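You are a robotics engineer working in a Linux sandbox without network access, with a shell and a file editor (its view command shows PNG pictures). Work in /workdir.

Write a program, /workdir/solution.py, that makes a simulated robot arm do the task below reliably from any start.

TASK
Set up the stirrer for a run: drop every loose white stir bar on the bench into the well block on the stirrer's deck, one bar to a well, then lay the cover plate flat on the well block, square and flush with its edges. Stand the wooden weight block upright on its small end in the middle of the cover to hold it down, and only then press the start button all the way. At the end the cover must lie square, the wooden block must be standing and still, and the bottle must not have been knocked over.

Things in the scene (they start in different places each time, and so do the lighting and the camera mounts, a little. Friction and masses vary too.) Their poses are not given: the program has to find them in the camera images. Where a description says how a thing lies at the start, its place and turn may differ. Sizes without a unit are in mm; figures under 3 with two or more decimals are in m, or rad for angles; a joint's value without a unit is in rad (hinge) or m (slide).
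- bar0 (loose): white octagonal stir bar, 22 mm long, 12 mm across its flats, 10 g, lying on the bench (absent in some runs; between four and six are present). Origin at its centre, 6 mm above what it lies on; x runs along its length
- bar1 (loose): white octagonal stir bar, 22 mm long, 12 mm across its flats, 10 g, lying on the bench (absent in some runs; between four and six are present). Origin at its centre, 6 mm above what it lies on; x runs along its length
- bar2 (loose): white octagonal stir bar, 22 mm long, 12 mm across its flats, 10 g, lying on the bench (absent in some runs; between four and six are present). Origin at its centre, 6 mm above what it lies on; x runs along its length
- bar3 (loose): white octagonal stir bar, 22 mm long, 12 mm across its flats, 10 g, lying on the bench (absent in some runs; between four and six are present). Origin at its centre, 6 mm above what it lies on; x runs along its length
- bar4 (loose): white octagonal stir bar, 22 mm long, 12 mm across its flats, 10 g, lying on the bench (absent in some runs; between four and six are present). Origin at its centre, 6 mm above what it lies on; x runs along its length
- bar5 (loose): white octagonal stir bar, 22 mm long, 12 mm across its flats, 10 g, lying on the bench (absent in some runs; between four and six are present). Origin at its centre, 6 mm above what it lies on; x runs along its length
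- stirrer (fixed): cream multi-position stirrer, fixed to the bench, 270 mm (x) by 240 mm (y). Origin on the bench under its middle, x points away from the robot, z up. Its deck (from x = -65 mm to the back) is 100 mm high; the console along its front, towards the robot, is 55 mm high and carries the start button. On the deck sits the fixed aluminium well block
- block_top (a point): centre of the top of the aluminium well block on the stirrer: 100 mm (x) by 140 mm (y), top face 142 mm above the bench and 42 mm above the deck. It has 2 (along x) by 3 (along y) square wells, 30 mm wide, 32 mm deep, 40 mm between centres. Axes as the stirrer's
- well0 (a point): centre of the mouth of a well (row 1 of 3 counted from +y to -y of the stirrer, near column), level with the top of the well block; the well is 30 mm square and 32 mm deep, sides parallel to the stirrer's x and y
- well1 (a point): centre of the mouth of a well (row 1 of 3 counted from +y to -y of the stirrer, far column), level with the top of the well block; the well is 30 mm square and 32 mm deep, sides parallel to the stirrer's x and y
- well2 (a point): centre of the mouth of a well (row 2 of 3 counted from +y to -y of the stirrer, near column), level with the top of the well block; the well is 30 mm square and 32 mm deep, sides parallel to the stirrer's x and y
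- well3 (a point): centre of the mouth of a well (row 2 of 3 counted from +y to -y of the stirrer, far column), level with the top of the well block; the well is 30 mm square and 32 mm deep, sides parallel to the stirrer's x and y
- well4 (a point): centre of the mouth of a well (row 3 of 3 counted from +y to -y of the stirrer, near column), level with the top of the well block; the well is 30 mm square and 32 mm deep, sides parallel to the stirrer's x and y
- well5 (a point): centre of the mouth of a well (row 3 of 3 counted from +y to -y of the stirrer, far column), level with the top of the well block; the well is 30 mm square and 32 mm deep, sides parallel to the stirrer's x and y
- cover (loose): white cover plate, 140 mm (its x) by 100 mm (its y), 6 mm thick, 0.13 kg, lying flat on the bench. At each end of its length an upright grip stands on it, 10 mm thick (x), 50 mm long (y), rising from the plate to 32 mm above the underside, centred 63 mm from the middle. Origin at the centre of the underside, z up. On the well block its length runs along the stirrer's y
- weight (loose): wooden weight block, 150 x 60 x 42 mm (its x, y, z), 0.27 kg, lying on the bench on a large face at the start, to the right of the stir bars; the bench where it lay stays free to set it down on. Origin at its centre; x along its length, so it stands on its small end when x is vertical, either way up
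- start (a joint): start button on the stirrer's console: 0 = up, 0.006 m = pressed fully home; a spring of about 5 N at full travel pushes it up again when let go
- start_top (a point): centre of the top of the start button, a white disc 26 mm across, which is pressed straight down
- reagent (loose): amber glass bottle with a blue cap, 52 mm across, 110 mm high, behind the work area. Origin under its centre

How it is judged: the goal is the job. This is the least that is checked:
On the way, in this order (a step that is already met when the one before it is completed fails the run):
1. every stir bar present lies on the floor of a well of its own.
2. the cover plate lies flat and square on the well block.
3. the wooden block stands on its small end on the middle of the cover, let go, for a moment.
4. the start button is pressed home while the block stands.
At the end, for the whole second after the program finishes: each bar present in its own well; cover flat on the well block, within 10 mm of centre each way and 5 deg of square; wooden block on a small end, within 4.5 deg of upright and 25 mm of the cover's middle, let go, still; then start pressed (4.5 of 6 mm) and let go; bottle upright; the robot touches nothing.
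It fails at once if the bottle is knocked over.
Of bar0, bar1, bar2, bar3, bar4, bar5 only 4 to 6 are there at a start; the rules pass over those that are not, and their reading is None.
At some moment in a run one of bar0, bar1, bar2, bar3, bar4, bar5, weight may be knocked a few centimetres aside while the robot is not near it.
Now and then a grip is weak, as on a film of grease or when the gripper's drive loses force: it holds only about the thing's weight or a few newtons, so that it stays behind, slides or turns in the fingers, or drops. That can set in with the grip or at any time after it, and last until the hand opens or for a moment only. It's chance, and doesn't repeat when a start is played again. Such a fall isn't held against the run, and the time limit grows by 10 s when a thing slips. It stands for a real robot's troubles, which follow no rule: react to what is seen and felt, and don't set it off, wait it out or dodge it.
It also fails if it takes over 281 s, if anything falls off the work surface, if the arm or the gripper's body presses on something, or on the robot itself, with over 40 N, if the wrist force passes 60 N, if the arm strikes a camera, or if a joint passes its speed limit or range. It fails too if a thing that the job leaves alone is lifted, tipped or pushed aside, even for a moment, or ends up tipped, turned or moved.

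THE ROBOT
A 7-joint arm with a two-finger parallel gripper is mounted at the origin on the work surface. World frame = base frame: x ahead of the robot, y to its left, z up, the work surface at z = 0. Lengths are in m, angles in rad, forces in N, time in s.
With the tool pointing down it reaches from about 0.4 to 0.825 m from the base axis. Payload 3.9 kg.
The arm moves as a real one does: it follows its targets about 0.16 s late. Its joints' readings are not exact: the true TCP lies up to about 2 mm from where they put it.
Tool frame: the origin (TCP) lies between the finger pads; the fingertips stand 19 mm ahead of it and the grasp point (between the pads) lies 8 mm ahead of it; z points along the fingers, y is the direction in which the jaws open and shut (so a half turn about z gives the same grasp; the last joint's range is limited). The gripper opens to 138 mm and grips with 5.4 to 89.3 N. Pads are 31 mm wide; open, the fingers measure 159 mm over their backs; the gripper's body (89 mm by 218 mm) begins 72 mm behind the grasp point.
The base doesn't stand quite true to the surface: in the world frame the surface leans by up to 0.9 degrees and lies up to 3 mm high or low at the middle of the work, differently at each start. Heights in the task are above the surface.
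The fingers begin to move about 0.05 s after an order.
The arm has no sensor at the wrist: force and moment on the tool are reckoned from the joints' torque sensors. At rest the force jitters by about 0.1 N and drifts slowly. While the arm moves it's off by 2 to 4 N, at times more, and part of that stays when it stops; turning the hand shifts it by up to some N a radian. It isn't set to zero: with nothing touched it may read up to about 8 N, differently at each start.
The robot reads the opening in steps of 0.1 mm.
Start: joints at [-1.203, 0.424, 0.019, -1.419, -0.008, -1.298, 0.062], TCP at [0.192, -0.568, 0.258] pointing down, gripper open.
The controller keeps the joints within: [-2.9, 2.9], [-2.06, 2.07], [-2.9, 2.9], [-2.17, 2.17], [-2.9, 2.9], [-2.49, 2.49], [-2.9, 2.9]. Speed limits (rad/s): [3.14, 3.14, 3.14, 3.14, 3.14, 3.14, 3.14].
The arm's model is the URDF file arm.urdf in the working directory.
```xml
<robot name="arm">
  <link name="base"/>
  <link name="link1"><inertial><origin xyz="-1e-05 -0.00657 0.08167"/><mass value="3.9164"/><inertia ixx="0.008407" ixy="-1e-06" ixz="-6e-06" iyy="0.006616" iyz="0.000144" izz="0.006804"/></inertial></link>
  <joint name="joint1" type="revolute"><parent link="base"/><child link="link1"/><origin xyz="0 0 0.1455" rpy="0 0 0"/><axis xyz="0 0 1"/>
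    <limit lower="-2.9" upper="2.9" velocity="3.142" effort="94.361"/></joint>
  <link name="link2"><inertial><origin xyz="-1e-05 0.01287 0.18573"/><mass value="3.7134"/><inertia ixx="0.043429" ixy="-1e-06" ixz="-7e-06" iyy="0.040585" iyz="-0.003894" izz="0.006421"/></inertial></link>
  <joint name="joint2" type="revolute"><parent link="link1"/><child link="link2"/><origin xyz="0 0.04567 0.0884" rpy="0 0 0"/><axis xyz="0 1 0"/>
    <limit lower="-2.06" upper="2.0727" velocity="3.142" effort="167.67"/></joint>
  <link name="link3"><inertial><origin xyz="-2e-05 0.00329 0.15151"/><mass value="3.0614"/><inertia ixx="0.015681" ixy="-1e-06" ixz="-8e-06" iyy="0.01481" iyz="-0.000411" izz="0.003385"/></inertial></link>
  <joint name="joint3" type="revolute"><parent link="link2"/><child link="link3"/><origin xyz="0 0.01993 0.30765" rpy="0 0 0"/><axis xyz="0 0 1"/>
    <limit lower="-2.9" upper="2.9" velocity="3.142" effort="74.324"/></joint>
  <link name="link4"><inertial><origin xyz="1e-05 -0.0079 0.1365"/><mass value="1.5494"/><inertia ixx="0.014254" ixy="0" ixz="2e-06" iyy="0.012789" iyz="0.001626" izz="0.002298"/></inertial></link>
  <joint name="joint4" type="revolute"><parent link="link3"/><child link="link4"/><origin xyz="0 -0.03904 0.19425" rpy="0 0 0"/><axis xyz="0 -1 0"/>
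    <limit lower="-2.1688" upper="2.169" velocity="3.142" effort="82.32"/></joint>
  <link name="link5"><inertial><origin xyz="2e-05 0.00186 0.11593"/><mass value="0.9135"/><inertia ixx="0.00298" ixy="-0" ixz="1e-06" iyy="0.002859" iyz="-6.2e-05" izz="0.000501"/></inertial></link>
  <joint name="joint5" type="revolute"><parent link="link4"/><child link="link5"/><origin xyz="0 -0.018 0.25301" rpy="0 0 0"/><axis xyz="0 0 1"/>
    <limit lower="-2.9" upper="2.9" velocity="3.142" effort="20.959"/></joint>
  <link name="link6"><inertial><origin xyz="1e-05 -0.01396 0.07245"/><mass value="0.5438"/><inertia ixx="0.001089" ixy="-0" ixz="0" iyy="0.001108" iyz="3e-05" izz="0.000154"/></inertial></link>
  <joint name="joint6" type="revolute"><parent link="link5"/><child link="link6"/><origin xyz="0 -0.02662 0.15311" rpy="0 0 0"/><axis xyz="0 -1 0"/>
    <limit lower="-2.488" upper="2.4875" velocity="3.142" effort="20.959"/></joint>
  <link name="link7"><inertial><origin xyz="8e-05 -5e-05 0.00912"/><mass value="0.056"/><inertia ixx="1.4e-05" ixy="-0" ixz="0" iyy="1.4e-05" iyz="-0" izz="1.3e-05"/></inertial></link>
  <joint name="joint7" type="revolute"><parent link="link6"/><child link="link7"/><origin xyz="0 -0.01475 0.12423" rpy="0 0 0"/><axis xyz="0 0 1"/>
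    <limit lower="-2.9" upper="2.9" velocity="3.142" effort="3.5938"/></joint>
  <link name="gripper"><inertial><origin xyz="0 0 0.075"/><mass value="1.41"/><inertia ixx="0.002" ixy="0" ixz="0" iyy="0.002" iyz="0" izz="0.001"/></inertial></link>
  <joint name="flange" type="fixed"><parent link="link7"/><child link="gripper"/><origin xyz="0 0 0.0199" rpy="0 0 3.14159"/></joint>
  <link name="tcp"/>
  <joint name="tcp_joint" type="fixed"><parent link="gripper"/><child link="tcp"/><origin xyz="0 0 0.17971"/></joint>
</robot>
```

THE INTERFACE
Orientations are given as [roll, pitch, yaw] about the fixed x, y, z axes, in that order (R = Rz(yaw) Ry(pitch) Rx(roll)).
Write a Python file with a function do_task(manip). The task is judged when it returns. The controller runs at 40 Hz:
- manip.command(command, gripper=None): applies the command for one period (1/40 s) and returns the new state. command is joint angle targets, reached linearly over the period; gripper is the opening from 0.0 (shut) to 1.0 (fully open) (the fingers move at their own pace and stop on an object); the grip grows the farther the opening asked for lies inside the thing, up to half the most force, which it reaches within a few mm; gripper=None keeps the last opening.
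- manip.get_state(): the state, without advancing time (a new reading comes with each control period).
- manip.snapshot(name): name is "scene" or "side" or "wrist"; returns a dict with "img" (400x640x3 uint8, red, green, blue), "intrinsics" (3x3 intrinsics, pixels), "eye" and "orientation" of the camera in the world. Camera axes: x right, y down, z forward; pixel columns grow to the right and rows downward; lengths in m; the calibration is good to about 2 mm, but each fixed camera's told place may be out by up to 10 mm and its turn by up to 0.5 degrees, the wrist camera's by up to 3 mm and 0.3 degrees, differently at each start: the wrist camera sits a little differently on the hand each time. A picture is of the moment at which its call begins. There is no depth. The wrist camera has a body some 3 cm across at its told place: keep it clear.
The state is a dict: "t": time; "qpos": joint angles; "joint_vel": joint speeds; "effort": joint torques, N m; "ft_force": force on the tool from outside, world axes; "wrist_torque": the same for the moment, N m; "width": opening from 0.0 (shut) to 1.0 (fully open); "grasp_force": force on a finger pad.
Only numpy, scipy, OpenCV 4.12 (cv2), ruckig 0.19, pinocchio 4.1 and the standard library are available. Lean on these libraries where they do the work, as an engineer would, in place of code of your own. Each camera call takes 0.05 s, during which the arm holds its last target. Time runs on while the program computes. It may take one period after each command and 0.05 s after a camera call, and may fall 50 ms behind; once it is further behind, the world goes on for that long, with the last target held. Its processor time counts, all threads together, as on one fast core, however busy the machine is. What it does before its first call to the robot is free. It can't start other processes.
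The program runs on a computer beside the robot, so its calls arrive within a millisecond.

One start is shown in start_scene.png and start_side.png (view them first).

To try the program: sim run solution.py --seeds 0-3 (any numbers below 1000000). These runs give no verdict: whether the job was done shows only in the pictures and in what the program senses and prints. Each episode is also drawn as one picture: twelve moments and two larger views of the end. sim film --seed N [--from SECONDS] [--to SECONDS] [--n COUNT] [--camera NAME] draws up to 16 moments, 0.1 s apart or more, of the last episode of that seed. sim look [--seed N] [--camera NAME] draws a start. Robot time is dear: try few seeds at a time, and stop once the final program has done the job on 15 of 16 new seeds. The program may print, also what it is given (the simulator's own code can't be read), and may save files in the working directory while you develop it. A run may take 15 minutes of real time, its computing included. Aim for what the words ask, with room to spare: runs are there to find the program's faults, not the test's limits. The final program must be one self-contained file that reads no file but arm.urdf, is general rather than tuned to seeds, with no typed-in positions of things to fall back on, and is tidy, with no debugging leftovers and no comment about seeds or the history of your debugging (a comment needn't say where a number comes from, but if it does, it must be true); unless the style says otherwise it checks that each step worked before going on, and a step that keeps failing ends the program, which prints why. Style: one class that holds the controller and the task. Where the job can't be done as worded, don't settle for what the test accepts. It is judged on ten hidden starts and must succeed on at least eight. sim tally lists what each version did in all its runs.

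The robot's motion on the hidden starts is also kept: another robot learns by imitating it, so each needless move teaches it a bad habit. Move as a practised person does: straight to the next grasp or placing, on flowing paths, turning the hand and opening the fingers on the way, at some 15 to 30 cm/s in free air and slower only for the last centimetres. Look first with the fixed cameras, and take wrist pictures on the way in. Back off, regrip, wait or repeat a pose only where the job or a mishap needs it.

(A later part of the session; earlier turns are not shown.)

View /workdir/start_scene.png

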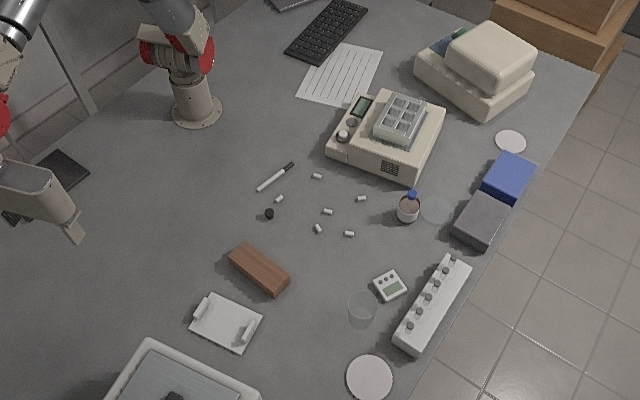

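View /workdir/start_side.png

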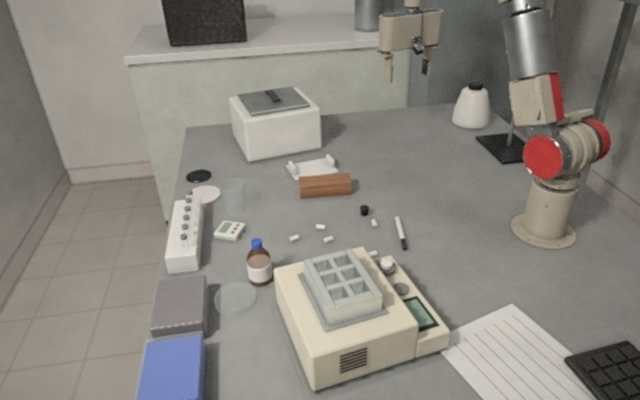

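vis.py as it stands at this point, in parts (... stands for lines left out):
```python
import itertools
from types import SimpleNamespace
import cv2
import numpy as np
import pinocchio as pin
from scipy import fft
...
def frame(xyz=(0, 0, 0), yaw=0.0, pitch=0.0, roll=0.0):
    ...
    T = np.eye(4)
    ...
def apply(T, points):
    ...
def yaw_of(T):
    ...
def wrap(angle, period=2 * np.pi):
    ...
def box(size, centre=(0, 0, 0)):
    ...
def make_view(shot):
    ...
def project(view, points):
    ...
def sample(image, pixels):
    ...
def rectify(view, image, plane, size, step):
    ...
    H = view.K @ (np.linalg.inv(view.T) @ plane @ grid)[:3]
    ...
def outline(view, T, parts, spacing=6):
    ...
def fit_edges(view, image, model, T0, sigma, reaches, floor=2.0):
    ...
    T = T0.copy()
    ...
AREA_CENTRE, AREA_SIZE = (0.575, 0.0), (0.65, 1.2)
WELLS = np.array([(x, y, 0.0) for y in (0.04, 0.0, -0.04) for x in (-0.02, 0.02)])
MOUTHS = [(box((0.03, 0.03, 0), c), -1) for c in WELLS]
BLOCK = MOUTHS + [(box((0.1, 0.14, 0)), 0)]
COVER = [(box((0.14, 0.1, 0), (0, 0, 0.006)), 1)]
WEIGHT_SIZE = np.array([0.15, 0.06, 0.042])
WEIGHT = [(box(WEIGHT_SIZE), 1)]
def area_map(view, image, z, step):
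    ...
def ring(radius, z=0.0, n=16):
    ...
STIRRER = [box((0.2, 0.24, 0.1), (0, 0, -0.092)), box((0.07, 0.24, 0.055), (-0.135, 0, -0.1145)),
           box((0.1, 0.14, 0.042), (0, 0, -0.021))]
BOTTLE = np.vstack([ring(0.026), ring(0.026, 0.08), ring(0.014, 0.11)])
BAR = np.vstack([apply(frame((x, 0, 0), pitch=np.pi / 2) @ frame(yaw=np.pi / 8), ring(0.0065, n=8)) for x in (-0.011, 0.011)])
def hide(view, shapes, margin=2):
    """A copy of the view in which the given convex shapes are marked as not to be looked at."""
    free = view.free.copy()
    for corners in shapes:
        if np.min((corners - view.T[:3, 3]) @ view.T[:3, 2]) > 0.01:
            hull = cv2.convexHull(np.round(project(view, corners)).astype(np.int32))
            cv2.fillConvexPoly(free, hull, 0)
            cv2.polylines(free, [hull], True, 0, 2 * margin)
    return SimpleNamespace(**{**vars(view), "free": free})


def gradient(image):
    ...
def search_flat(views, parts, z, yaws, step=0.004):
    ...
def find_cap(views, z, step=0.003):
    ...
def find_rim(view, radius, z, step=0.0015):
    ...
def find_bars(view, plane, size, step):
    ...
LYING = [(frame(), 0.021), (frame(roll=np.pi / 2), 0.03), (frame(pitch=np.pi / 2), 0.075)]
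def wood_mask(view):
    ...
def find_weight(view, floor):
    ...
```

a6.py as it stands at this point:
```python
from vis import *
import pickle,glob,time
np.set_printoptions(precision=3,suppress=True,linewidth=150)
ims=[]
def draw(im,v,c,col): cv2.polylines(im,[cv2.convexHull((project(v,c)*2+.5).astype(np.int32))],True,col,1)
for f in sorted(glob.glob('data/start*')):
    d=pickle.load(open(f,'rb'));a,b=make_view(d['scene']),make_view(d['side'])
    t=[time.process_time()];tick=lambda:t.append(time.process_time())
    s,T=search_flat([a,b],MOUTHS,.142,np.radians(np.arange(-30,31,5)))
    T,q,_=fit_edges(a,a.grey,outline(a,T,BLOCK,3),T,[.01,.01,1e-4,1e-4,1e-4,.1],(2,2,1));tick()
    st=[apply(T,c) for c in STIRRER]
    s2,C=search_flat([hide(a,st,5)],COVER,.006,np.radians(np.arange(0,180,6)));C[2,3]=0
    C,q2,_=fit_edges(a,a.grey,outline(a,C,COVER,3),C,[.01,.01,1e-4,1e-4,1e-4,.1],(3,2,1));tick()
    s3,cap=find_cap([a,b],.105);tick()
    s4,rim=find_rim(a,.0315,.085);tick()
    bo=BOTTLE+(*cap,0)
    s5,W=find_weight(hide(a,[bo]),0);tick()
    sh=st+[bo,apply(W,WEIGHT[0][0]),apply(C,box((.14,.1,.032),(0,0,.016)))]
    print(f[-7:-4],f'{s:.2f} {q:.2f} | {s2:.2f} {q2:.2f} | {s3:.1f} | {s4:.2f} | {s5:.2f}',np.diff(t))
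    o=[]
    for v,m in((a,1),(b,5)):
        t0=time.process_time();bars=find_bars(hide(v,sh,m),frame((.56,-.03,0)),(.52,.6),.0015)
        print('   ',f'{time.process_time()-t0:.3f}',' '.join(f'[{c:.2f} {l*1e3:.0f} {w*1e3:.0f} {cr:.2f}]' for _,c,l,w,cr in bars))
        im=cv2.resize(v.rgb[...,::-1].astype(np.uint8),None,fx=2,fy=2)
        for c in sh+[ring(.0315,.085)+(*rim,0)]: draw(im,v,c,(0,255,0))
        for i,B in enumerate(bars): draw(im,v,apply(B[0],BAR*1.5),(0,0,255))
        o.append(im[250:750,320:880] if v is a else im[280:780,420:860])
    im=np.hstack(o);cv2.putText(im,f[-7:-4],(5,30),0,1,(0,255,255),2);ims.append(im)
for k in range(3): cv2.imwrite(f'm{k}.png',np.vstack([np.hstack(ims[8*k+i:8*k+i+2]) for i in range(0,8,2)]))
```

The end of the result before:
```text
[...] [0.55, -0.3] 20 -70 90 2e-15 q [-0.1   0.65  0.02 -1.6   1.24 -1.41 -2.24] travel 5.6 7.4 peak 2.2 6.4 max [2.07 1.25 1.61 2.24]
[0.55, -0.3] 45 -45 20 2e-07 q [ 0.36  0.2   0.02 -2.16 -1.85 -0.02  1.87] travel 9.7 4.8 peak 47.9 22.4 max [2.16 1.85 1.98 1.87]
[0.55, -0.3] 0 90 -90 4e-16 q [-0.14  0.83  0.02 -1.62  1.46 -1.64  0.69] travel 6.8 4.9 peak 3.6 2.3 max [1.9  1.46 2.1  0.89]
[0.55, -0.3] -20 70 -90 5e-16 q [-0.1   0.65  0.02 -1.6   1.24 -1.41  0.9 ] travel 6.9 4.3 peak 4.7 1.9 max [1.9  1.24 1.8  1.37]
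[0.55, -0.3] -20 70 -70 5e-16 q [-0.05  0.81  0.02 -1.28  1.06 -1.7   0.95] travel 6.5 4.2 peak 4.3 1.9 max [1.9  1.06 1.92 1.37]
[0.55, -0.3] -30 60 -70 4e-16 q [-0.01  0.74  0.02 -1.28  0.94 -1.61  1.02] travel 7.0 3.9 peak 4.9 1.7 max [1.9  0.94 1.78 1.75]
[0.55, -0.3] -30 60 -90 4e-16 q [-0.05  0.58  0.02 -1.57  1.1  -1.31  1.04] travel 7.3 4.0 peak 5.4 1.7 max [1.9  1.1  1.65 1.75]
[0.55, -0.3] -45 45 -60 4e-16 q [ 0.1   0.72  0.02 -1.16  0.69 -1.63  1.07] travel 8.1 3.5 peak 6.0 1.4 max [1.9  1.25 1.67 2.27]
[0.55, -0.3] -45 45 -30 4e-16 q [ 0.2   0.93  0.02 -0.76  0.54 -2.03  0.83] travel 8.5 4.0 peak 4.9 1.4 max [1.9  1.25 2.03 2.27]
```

```bash
cd /workdir; export OPENBLAS_NUM_THREADS=1; cat > solution.py <<'E'
"""Set up the stirrer: bars into the wells, cover on the block, weight on the cover, press start.

A hand pose is (x, y, z, yaw, tilt), with tilt the turn about the jaw axis away from straight down.
Things are 4x4 frames; the stirrer's frame is that of the well block's top.
"""
import itertools
from types import SimpleNamespace

import cv2
import numpy as np
import pinocchio as pin
import ruckig
from scipy import fft

cv2.setNumThreads(1)


# ---------------------------------------------------------------- geometry

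def frame(xyz=(0, 0, 0), yaw=0.0, pitch=0.0, roll=0.0):
    T = np.eye(4)
    T[:3, :3] = pin.rpy.rpyToMatrix(float(roll), float(pitch), float(yaw))
    T[:3, 3] = xyz
    return T


def tool_frame(pose):
    return frame(pose[:3], pose[3], pose[4], np.pi)


def apply(T, points):
    return np.asarray(points) @ T[:3, :3].T + T[:3, 3]


def yaw_of(T):
    return np.arctan2(T[1, 0], T[0, 0])


def wrap(angle, period=2 * np.pi):
    return (angle + period / 2) % period - period / 2


def apart(A, B):
    """Level distance between two frames."""
    return np.linalg.norm(A[:2, 3] - B[:2, 3])


def box(size, centre=(0, 0, 0)):
    """Corners of a box; a size of zero gives a flat one."""
    return np.unique(np.array(list(itertools.product((-0.5, 0.5), repeat=3))) * size + centre, axis=0)


def shell(corners, spacing):
    """Points over the surface of a box."""
    low, high = corners.min(0), corners.max(0)
    axes = [np.linspace(a, b, int(np.ceil((b - a) / spacing)) + 1) for a, b in zip(low, high)]
    points = np.array(list(itertools.product(*axes)))
    return points[np.any((points == low) | (points == high), axis=1)]


def ring(radius, z=0.0, n=16):
    angle = (np.arange(n) + 0.5) * 2 * np.pi / n
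    return np.c_[radius * np.cos(angle), radius * np.sin(angle), np.full(n, z)]


def prism(corners):
    """Upright obstacle (x, y, yaw, half length, half width, rounding, top) around some points."""
    (x, y), (a, b), angle = cv2.minAreaRect(np.float32(corners[:, :2] * 1000))
    return np.array([x / 1000, y / 1000, np.radians(angle), a / 2000, b / 2000, 0, corners[:, 2].max()])


def gaps(points, prisms):
    """Signed distances of each point beside and above each upright obstacle."""
    x, y, yaw, a, b, rounding, top = np.asarray(prisms, np.float32).T[:, :, None]
    px, py, pz = np.asarray(points, np.float32).T
    u = np.abs((px - x) * np.cos(yaw) + (py - y) * np.sin(yaw)) - a
    v = np.abs((py - y) * np.cos(yaw) - (px - x) * np.sin(yaw)) - b
    return np.maximum(np.maximum(u, v), np.minimum(np.maximum(u, v), 0) + np.sqrt(np.maximum(u, 0) ** 2 + np.maximum(v, 0) ** 2)) - rounding, pz - top


def clearance(points, prisms):
    if len(prisms) == 0:
        return np.inf
    return float(np.maximum(*gaps(points, prisms)).min())


# ---------------------------------------------------------------- the robot and the things

DT = 1 / 40
LAG = 6                                   # control periods by which the arm trails its targets
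ARM_JOINTS = [0, 1, 3, 4, 5, 6]           # the third joint stays still, which keeps the elbow up
JOINT_RANGE = np.array([2.9, 2.06, 2.9, 2.17, 2.9, 2.49, 2.9]) - 0.03
JOINT_STEP = 2.6 * DT
CRUISE, HOIST, CREEP = 0.27, 0.2, 0.025   # speeds across, up or down, and into contact
STROKE = 0.138
TIP = 0.019
BODY = box((0.089, 0.218, 0.11), (0, 0, -0.119))
CAMERA = box((0.034, 0.034, 0.034), (0.069, -0.003, -0.158))
HAND = np.vstack([shell(BODY, 0.028), CAMERA])
FINGER = box((0.031, 0.011, 0.083), (0, 0, TIP - 0.0415))
FINGER_POINTS = np.array(list(itertools.product((-0.0155, 0, 0.0155), (-0.0055, 0.0055), (TIP, -0.005, -0.035))))
PAD_FACES = [(box((0.03, 0, 0.024), (0, y, 0.0065)), -1) for y in (-0.0686, 0.0698)]

BLOCK_HEIGHT = 0.142
WELLS = np.array([(x, y, 0.0) for y in (0.04, 0.0, -0.04) for x in (0.02, -0.02)])
MOUTHS = [(box((0.03, 0.03, 0), centre), -1) for centre in WELLS]
BLOCK = MOUTHS + [(box((0.1, 0.14, 0)), 0)]
STIRRER = [box((0.2, 0.24, 0.1), (0, 0, -0.092)), box((0.07, 0.24, 0.055), (-0.135, 0, -0.1145)),
           box((0.1, 0.14, 0.042), (0, 0, -0.021))]
BUTTON = [(ring(0.013, n=10), 1)]
BUTTON_HEIGHT = 0.075
BAR = box((0.022, 0.012, 0.012))
PLATE = [(box((0.14, 0.1, 0), (0, 0, 0.006)), 1)]
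GRIP_X = 0.063
COVER = [box((0.14, 0.1, 0.006), (0, 0, 0.003))] + [box((0.01, 0.05, 0.026), (x, 0, 0.019)) for x in (-GRIP_X, GRIP_X)]
WEIGHT_SIZE = np.array([0.15, 0.06, 0.042])
WEIGHT = box(WEIGHT_SIZE)
RESTS = [(frame(), 0.021), (frame(roll=np.pi / 2), 0.03), (frame(pitch=np.pi / 2), 0.075)]
BOTTLE = np.vstack([ring(0.026), ring(0.026, 0.08), ring(0.014, 0.11)])
BEAKER_RADIUS, BEAKER_HEIGHT = 0.0315, 0.085
BENCH = (frame((0.575, 0, 0)), (0.65, 1.2))   # the part of the bench within reach


# ---------------------------------------------------------------- vision

def make_view(shot):
    red, green, blue = (channel.astype(np.float32) for channel in cv2.split(shot["img"]))
    level = [np.median(channel[20:220:8, ::8]) for channel in (red, blue)]
    roll, pitch, yaw = shot["orientation"]
    return SimpleNamespace(grey=(red + green + blue) / 3, white=np.minimum(np.minimum(red, green), blue),
                           warm=(red - blue) / (red + blue + 20) * 255, wood=(red - green) / (red + green + 20) * 255,
                           K=np.asarray(shot["intrinsics"]), T=frame(shot["eye"], yaw, pitch, roll),
                           free=np.full(red.shape, 255, np.uint8))


def project(view, points):
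    local = (np.asarray(points) - view.T[:3, 3]) @ view.T[:3, :3] @ view.K.T
    return local[..., :2] / np.maximum(local[..., 2:], 1e-3)


def sample(image, pixels):
    pixels = np.asarray(pixels, np.float32)
    return cv2.remap(image, pixels.reshape(-1, pixels.shape[-2], 2), None, cv2.INTER_LINEAR).reshape(pixels.shape[:-1])


def in_sight(view, points):
    """Share of the points that the view shows."""
    return np.mean(sample(view.free, project(view, points)) == 255)


def hide(view, shapes, margin=2):
    """A copy of the view in which the given convex shapes are marked as not to be looked at."""
    free = view.free.copy()
    for corners in shapes:
        if np.min((corners - view.T[:3, 3]) @ view.T[:3, 2]) > 0.01:
            hull = cv2.convexHull(np.round(project(view, corners)).astype(np.int32))
            cv2.fillConvexPoly(free, hull, 0)
            cv2.polylines(free, [hull], True, 0, 2 * margin)
    return SimpleNamespace(**{**vars(view), "free": free})


def rectify(view, image, patch, z, step):
    """The image redrawn on a level patch (frame, size) raised by z, and the map from its pixels to places."""
    plane, size = patch
    n = np.round(np.asarray(size) / step).astype(int)
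    grid = plane @ np.array([[step, 0, step * (1 - n[0]) / 2], [0, step, step * (1 - n[1]) / 2], [0, 0, z], [0, 0, 1]])
    H = view.K @ (np.linalg.inv(view.T) @ grid)[:3]
    return cv2.warpPerspective(image, H, tuple(n.tolist()), flags=cv2.INTER_LINEAR | cv2.WARP_INVERSE_MAP), grid[:3]


def square(size, step):
    return np.ones((int(size / step) | 1,) * 2, np.uint8)


def gradient(image):
    return (cv2.Sobel(image, cv2.CV_32F, 1, 0) + 1j * cv2.Sobel(image, cv2.CV_32F, 0, 1)) / 8


def search_flat(views, parts, patch, yaws, step, blur=0.5):
    """Score and frame of the best match of a flat pattern on a patch, by edge direction in all the views."""
    z, sign = parts[0][0][0, 2], parts[0][1]
    spectra = []
    for view in views:
        image, grid = rectify(view, view.white, patch, z, step)
        g = gradient(cv2.GaussianBlur(np.log(image + 20), (0, 0), blur))
        spectra.append(fft.fft2(g / (np.abs(g) + 0.04) * (rectify(view, view.free, patch, z, step)[0] == 255)))
    half = int(max(np.hypot(*corners[:, :2].T).max() for corners, _ in parts) / step) + 2
    best = (-np.inf, None)
    for yaw in yaws:
        pattern = np.zeros(image.shape, np.uint8)
        for corners, _ in parts:
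            pixels = apply(frame(yaw=yaw), corners)[:, :2] / step + half
            cv2.fillConvexPoly(pattern, cv2.convexHull(np.int32(pixels * 16)), 255, cv2.LINE_AA, 4)
        pattern = gradient(pattern) * sign
        pattern = fft.fft2(pattern / np.abs(pattern).sum()).conj()
        scores = [fft.ifft2(spectrum * pattern).real.astype(np.float32) for spectrum in spectra]
        total = (scores[0] + sum(cv2.dilate(score, square(0.05, step)) for score in scores[1:])) / len(views)
        _, top, _, (u, v) = cv2.minMaxLoc(total[:-2 * half, :-2 * half])
        if top > best[0]:
            best = (top, frame(grid @ (u + half, v + half, 1) - (0, 0, z), yaw_of(patch[0]) + yaw))
    return best


def outline(view, T, parts, spacing=6):
    """Points along the silhouette of each convex part, their outward normals, and whether it is light or dark."""
    points, normals, signs = [], [], []
    for corners, sign in parts:
        pixels = project(view, apply(T, corners))
        order = cv2.convexHull(np.float32(pixels), returnPoints=False).ravel()
        for i, j in zip(order, np.roll(order, -1)):
            edge = pixels[j] - pixels[i]
            length = np.hypot(*edge) + 1e-9
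            n = int(np.clip(length / spacing + 0.5, 1, 30))
            along = 0.1 + 0.8 * (np.arange(n)[:, None] + 0.5) / n
            points.append(corners[i] + along * (corners[j] - corners[i]))
            normals.append(np.tile([edge[1] / length, -edge[0] / length], (n, 1)))
            signs.append(np.full(n, sign))
    return np.vstack(points), np.vstack(normals), np.concatenate(signs)


def fit_edges(view, image, model, T0, sigma, reaches, floor=2.0):
    """Move a frame, as far as sigma allows on each axis, to lay its outline on the image's edges.

    Returns the frame, the share of the outline that the image bears out, and the variance of its height.
    """
    T = T0.copy()
    prior = np.diag(1 / np.square(sigma))
    points, normals, signs = model
    M = view.K @ view.T[:3, :3].T
    sideways = normals[:, None, ::-1] * (1, -1)
    for reach in reaches:
        pixels = project(view, apply(T, points))
        steps = np.arange(-reach - 1, reach + 1.1, 0.5)
        lines = pixels[:, None] + steps[:, None] * normals[:, None]
        profile = (sample(image, lines - sideways) + sample(image, lines) + sample(image, lines + sideways)) / 3
        slope = profile[:, :-2] - profile[:, 2:]
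        slope = np.where(signs[:, None] == 0, np.abs(slope), slope * signs[:, None])
        best = np.argmax((slope * np.exp(-0.5 * (steps[1:-1] / reach) ** 2))[:, 1:-1], axis=1) + 1
        before, peak, after = (slope[np.arange(len(best)), best + k] for k in (-1, 0, 1))
        found = (peak > floor) & (peak >= before) & (peak >= after) & (sample(view.free, lines).min(axis=1) == 255)
        offset = steps[best + 1] + 0.25 * (before - after) / np.minimum(before - 2 * peak + after, -1e-6)
        edges = pixels + np.where(found, offset, 0)[:, None] * normals
        for _ in range(3):
            world = apply(T, points)
            now = project(view, world)
            gain = (normals @ M[:2] - np.sum(normals * now, 1)[:, None] * M[2]) / ((world - view.T[:3, 3]) @ M[2])[:, None]
            J = np.hstack([gain, np.cross(world - T[:3, 3], gain)])
            error = np.sum((edges - now) * normals, 1)
            weight = found / (1 + (error / (0.5 * reach)) ** 2) ** 2
            information = J.T @ (weight[:, None] * J) + prior
            moved = np.r_[T[:3, 3] - T0[:3, 3], pin.log3(T[:3, :3] @ T0[:3, :3].T)]
            step = np.linalg.solve(information, J.T @ (weight * error) - prior @ moved)
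            T[:3, 3] += step[:3]
            T[:3, :3] = pin.exp3(step[3:]) @ T[:3, :3]
    return T, np.mean(found & (np.abs(error) < 1)), np.linalg.inv(information)[2, 2]


def fit_resting(view, image, parts, T, reaches, rise=1e-4):
    """Fit a thing that rests on a level surface whose height is known to within rise."""
    sigma = (0.01, 0.01, rise, 1e-4, 1e-4, 0.2)
    return fit_edges(view, image, outline(view, T, parts, 2 + reaches[0] / 2), T, sigma, reaches)


def find_cap(views, patch, step=0.003):
    """Strength and place of the bottle's cap: the small blue spot on which the views agree."""
    maps = []
    for view in views:
        warm, grid = rectify(view, view.warm, patch, 0.107, step)
        blue = np.clip(-warm, -5, 60)
        blue -= cv2.morphologyEx(blue, cv2.MORPH_OPEN, square(0.05, step))
        maps.append(cv2.GaussianBlur(blue, (0, 0), 0.008 / step))
    total = maps[0] + sum(cv2.dilate(other, square(0.05, step)) for other in maps[1:])
    _, top, _, (u, v) = cv2.minMaxLoc(total)
    return top / len(views), frame(grid @ (u, v, 1) - (0, 0, 0.107))


def find_beaker(view, step=0.002):
    """Strength and place of the faint bright ring that the rim of a glass beaker makes."""
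    image, grid = rectify(view, view.grey, BENCH, BEAKER_HEIGHT, step)
    fine = cv2.GaussianBlur(image, (0, 0), 0.6)
    ridge = np.clip(fine - cv2.GaussianBlur(image, (0, 0), 1.6), -1, 1)
    ridge[cv2.morphologyEx(fine, cv2.MORPH_GRADIENT, square(0.016, step)) > 0.3 * fine] = 0
    n = int(BEAKER_RADIUS / step) + 5
    r = np.hypot(*np.mgrid[-n:n + 1, -n:n + 1]) - BEAKER_RADIUS / step
    kernel = np.float32(np.exp(-r ** 2))
    _, top, _, (u, v) = cv2.minMaxLoc(cv2.filter2D(ridge, -1, kernel / kernel.sum()))
    return top, frame(grid @ (u, v, 1) - (0, 0, BEAKER_HEIGHT))


def find_clutter(view, step=0.002):
    """Footprints of the small white or black things on the bench."""
    image, grid = rectify(view, view.white, BENCH, 0.008, step)
    ground = cv2.medianBlur(np.uint8(image), int(0.11 / step) | 1) + 1.0
    odd = ((image > 1.3 * ground) | (image < 0.42 * ground)) & (rectify(view, view.free, BENCH, 0.008, step)[0] == 255)
    odd = cv2.morphologyEx(np.uint8(odd), cv2.MORPH_CLOSE, square(0.006, step))
    contours = cv2.findContours(odd, cv2.RETR_EXTERNAL, cv2.CHAIN_APPROX_SIMPLE)[0]
    return [np.c_[c[:, 0], np.ones(len(c))] @ grid.T for c in contours if 1e-4 < cv2.contourArea(c) * step ** 2 < 6e-3]


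def find_bars(view, patch, step):
    """Frames of the bar-sized white spots on a patch."""
    image, grid = rectify(view, view.white, patch, 0.009, step)
    free = rectify(view, view.free, patch, 0.009, step)[0] == 255
    ground = cv2.medianBlur(np.uint8(image), int(0.045 / step) | 1)
    smooth = cv2.GaussianBlur(image, (0, 0), 0.003 / step)
    peaks = (smooth > 1.1 * ground + 5) & free & (smooth >= cv2.dilate(smooth, square(0.016, step)))
    n = int(0.027 / step)
    bars = []
    for v, u in np.argwhere(peaks[n:-n, n:-n]) + n:
        window = np.s_[v - n:v + n + 1, u - n:u + n + 1]
        white = np.uint8(image[window] > 0.45 * ground[v, u] + 0.55 * smooth[v, u]) & free[window]
        labels = cv2.connectedComponents(white, connectivity=4)[1]
        spot = labels == labels[n, n]
        if not white[n, n] or spot.sum() < 8 or not free[window][cv2.dilate(np.uint8(spot), square(3, 1)) > 0].all():
            continue
        pixels = np.argwhere(spot)[:, ::-1]
        spread, axes = np.linalg.eigh(np.cov(pixels.T) * step ** 2)
        width, length = np.sqrt(12 * np.abs(spread))
        T = frame(grid @ (*(pixels.mean(0) + (u - n, v - n)), 1) - (0, 0, 0.003), yaw_of(patch[0]) + np.arctan2(*axes[::-1, 1]))
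        shaped = 0.018 < length < 0.028 and 0.005 < width < min(0.015, 0.7 * length)
        if shaped and white.sum() - spot.sum() < 0.15 * white.size and all(apart(T, other) > 0.01 for other in bars):
            bars.append(T)
    return bars


def find_weight(view, floor):
    """Overlap and frame of the wooden block, resting on any of its faces at the given height."""
    within = np.zeros_like(view.free)
    reach = apply(BENCH[0], box((*BENCH[1], 0)))
    cv2.fillConvexPoly(within, cv2.convexHull(np.int32(project(view, reach))), 1)
    wood = np.uint8((cv2.blur(view.wood, (3, 3)) > 18) & (cv2.blur(view.warm, (3, 3)) > 28)) & within & view.free
    wood = cv2.morphologyEx(wood, cv2.MORPH_CLOSE, square(5, 1))
    contours = cv2.findContours(wood, cv2.RETR_EXTERNAL, cv2.CHAIN_APPROX_SIMPLE)[0]
    if not contours:
        return 0.0, None
    blob = np.float32(cv2.convexHull(max(contours, key=cv2.contourArea)))
    m = cv2.moments(blob)
    if m["m00"] < 100:
        return 0.0, None
    ray = view.T[:3, :3] @ np.linalg.solve(view.K, (m["m10"] / m["m00"], m["m01"] / m["m00"], 1))
    best = (0.0, None)
    for rest, height in RESTS:
        place = view.T[:3, 3] + ray * (floor + height - view.T[2, 3]) / ray[2]
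        for yaw in np.radians(np.arange(-90, 90, 5)):
            T = frame(place, yaw) @ rest
            hull = cv2.convexHull(np.float32(project(view, apply(T, WEIGHT))))
            common = cv2.intersectConvexConvex(hull, blob)[0]
            overlap = common / (cv2.contourArea(hull) + m["m00"] - common)
            if overlap > best[0]:
                best = (overlap, T)
    return best
E
cat > a6.py <<'E'
from solution import *
import pickle,glob,time,sys
np.set_printoptions(precision=3,suppress=True,linewidth=150)
ims=[]
def draw(im,v,c,col): cv2.polylines(im,[cv2.convexHull((project(v,c)*1.5+.25).astype(np.int32))],True,col,1)
R=[]
for f in sorted(glob.glob('data/start*')):
    d=pickle.load(open(f,'rb'));a,b=make_view(d['scene']),make_view(d['side'])
    s,T=search_flat([a,b],MOUTHS,(BENCH[0]@frame((0,0,.142)),BENCH[1]),np.radians(np.arange(-30,31,5)),.004)
    T,q,_=fit_resting(a,a.grey,BLOCK,T,(2,2,1))
    st=[apply(T,c) for c in STIRRER]
    s2,C=search_flat([hide(a,st,5)],PLATE,BENCH,np.radians(np.arange(0,180,6)),.004,1.5)
    C,q2,_=fit_resting(a,a.grey,PLATE,C,(3,2,1))
    s3,cap=find_cap([a,b],BENCH)
    s4,rim=find_beaker(a)
    bo=apply(cap,BOTTLE)
    s5,W=find_weight(hide(a,[bo]),0)
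    W,q5,_=fit_resting(a,a.warm,[(WEIGHT,1)],W,(3,2,2))
    sh=st+[bo,apply(W,WEIGHT)]+[apply(C,c) for c in COVER]
    bars=find_bars(hide(a,sh,1),BENCH,.0015)
    cl=find_clutter(hide(a,sh+[apply(x,BAR*1.5) for x in bars],5))
    print(f[-7:-4],f'{s:.2f} {q:.2f} | {s2:.2f} {q2:.2f} | {s3:.1f} | {s4:.2f} | {s5:.2f} {q5:.2f}',len(bars),len(cl))
    im=cv2.resize(d['scene']['img'][...,::-1],None,fx=1.5,fy=1.5)
    for c in sh+[apply(rim,ring(.0315,.085))]: draw(im,a,c,(0,255,0))
    for c in cl: draw(im,a,c,(255,255,0))
    for B in bars: draw(im,a,apply(B,BAR*1.5),(0,0,255))
    im=np.ascontiguousarray(im[150:600,200:800]);cv2.putText(im,f[-7:-4],(5,30),0,1,(0,255,255),2);ims.append(im)
    R.append(dict(T=T,C=C,cap=cap,rim=rim,W=W,bars=bars,cl=cl))
pickle.dump(R,open('data/R.pkl','wb'))
for k in range(2): cv2.imwrite(f'm{k}.png',np.vstack([np.hstack(ims[12*k+i:12*k+i+3]) for i in range(0,12,3)]))
E
time python a6.py
```

View /workdir/m0.png

View /workdir/m1.png

```text
000 0.64 0.83 | 0.54 0.60 | 38.8 | 0.52 | 0.93 0.58 6 13
001 0.64 0.84 | 0.53 0.69 | 53.0 | 0.66 | 0.90 0.86 5 13
002 0.56 0.91 | 0.51 0.67 | 47.8 | 0.50 | 0.95 0.77 5 12
003 0.55 0.79 | 0.47 0.68 | 49.0 | 0.51 | 0.88 0.62 5 12
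004 0.49 0.71 | 0.49 0.87 | 47.1 | 0.57 | 0.89 0.46 6 10
005 0.68 0.84 | 0.51 0.79 | 38.9 | 0.52 | 0.89 0.78 5 13
006 0.56 0.89 | 0.47 0.87 | 44.7 | 0.56 | 0.92 0.77 6 10
007 0.58 0.74 | 0.50 0.79 | 50.0 | 0.51 | 0.92 0.81 4 14
008 0.57 0.90 | 0.52 0.52 | 42.2 | 0.46 | 0.87 0.40 5 11
009 0.63 0.82 | 0.49 0.86 | 36.0 | 0.53 | 0.91 0.87 6 14
010 0.58 0.88 | 0.50 0.84 | 44.8 | 0.52 | 0.89 0.59 5 11
011 0.59 0.89 | 0.47 0.64 | 47.5 | 0.57 | 0.95 0.70 3 14
012 0.52 0.49 | 0.47 0.72 | 42.2 | 0.51 | 0.96 0.83 4 12
013 0.65 0.90 | 0.50 0.79 | 39.9 | 0.53 | 0.88 0.52 6 13
014 0.50 0.75 | 0.54 0.86 | 49.5 | 0.52 | 0.91 0.46 6 11
015 0.53 0.77 | 0.60 0.85 | 49.7 | 0.52 | 0.91 0.67 4 9
016 0.63 0.79 | 0.48 0.75 | 46.1 | 0.56 | 0.94 0.78 5 10
017 0.69 0.84 | 0.45 0.81 | 40.5 | 0.54 | 0.86 0.47 5 14
018 0.45 0.78 | 0.53 0.72 | 54.3 | 0.58 | 0.86 0.61 6 13
019 0.67 0.83 | 0.55 0.85 | 43.8 | 0.56 | 0.93 0.81 5 11
020 0.59 0.87 | 0.51 0.83 | 52.2 | 0.66 | 0.94 0.73 5 13
021 0.63 0.66 | 0.52 0.95 | 50.8 | 0.55 | 0.96 0.71 5 13
022 0.56 0.76 | 0.52 0.82 | 48.8 | 0.56 | 0.91 0.70 6 12
023 0.55 0.87 | 0.54 0.88 | 51.1 | 0.49 | 0.90 0.38 4 15

real	0m29.857s
user	0m7.479s
sys	0m19.304s
```

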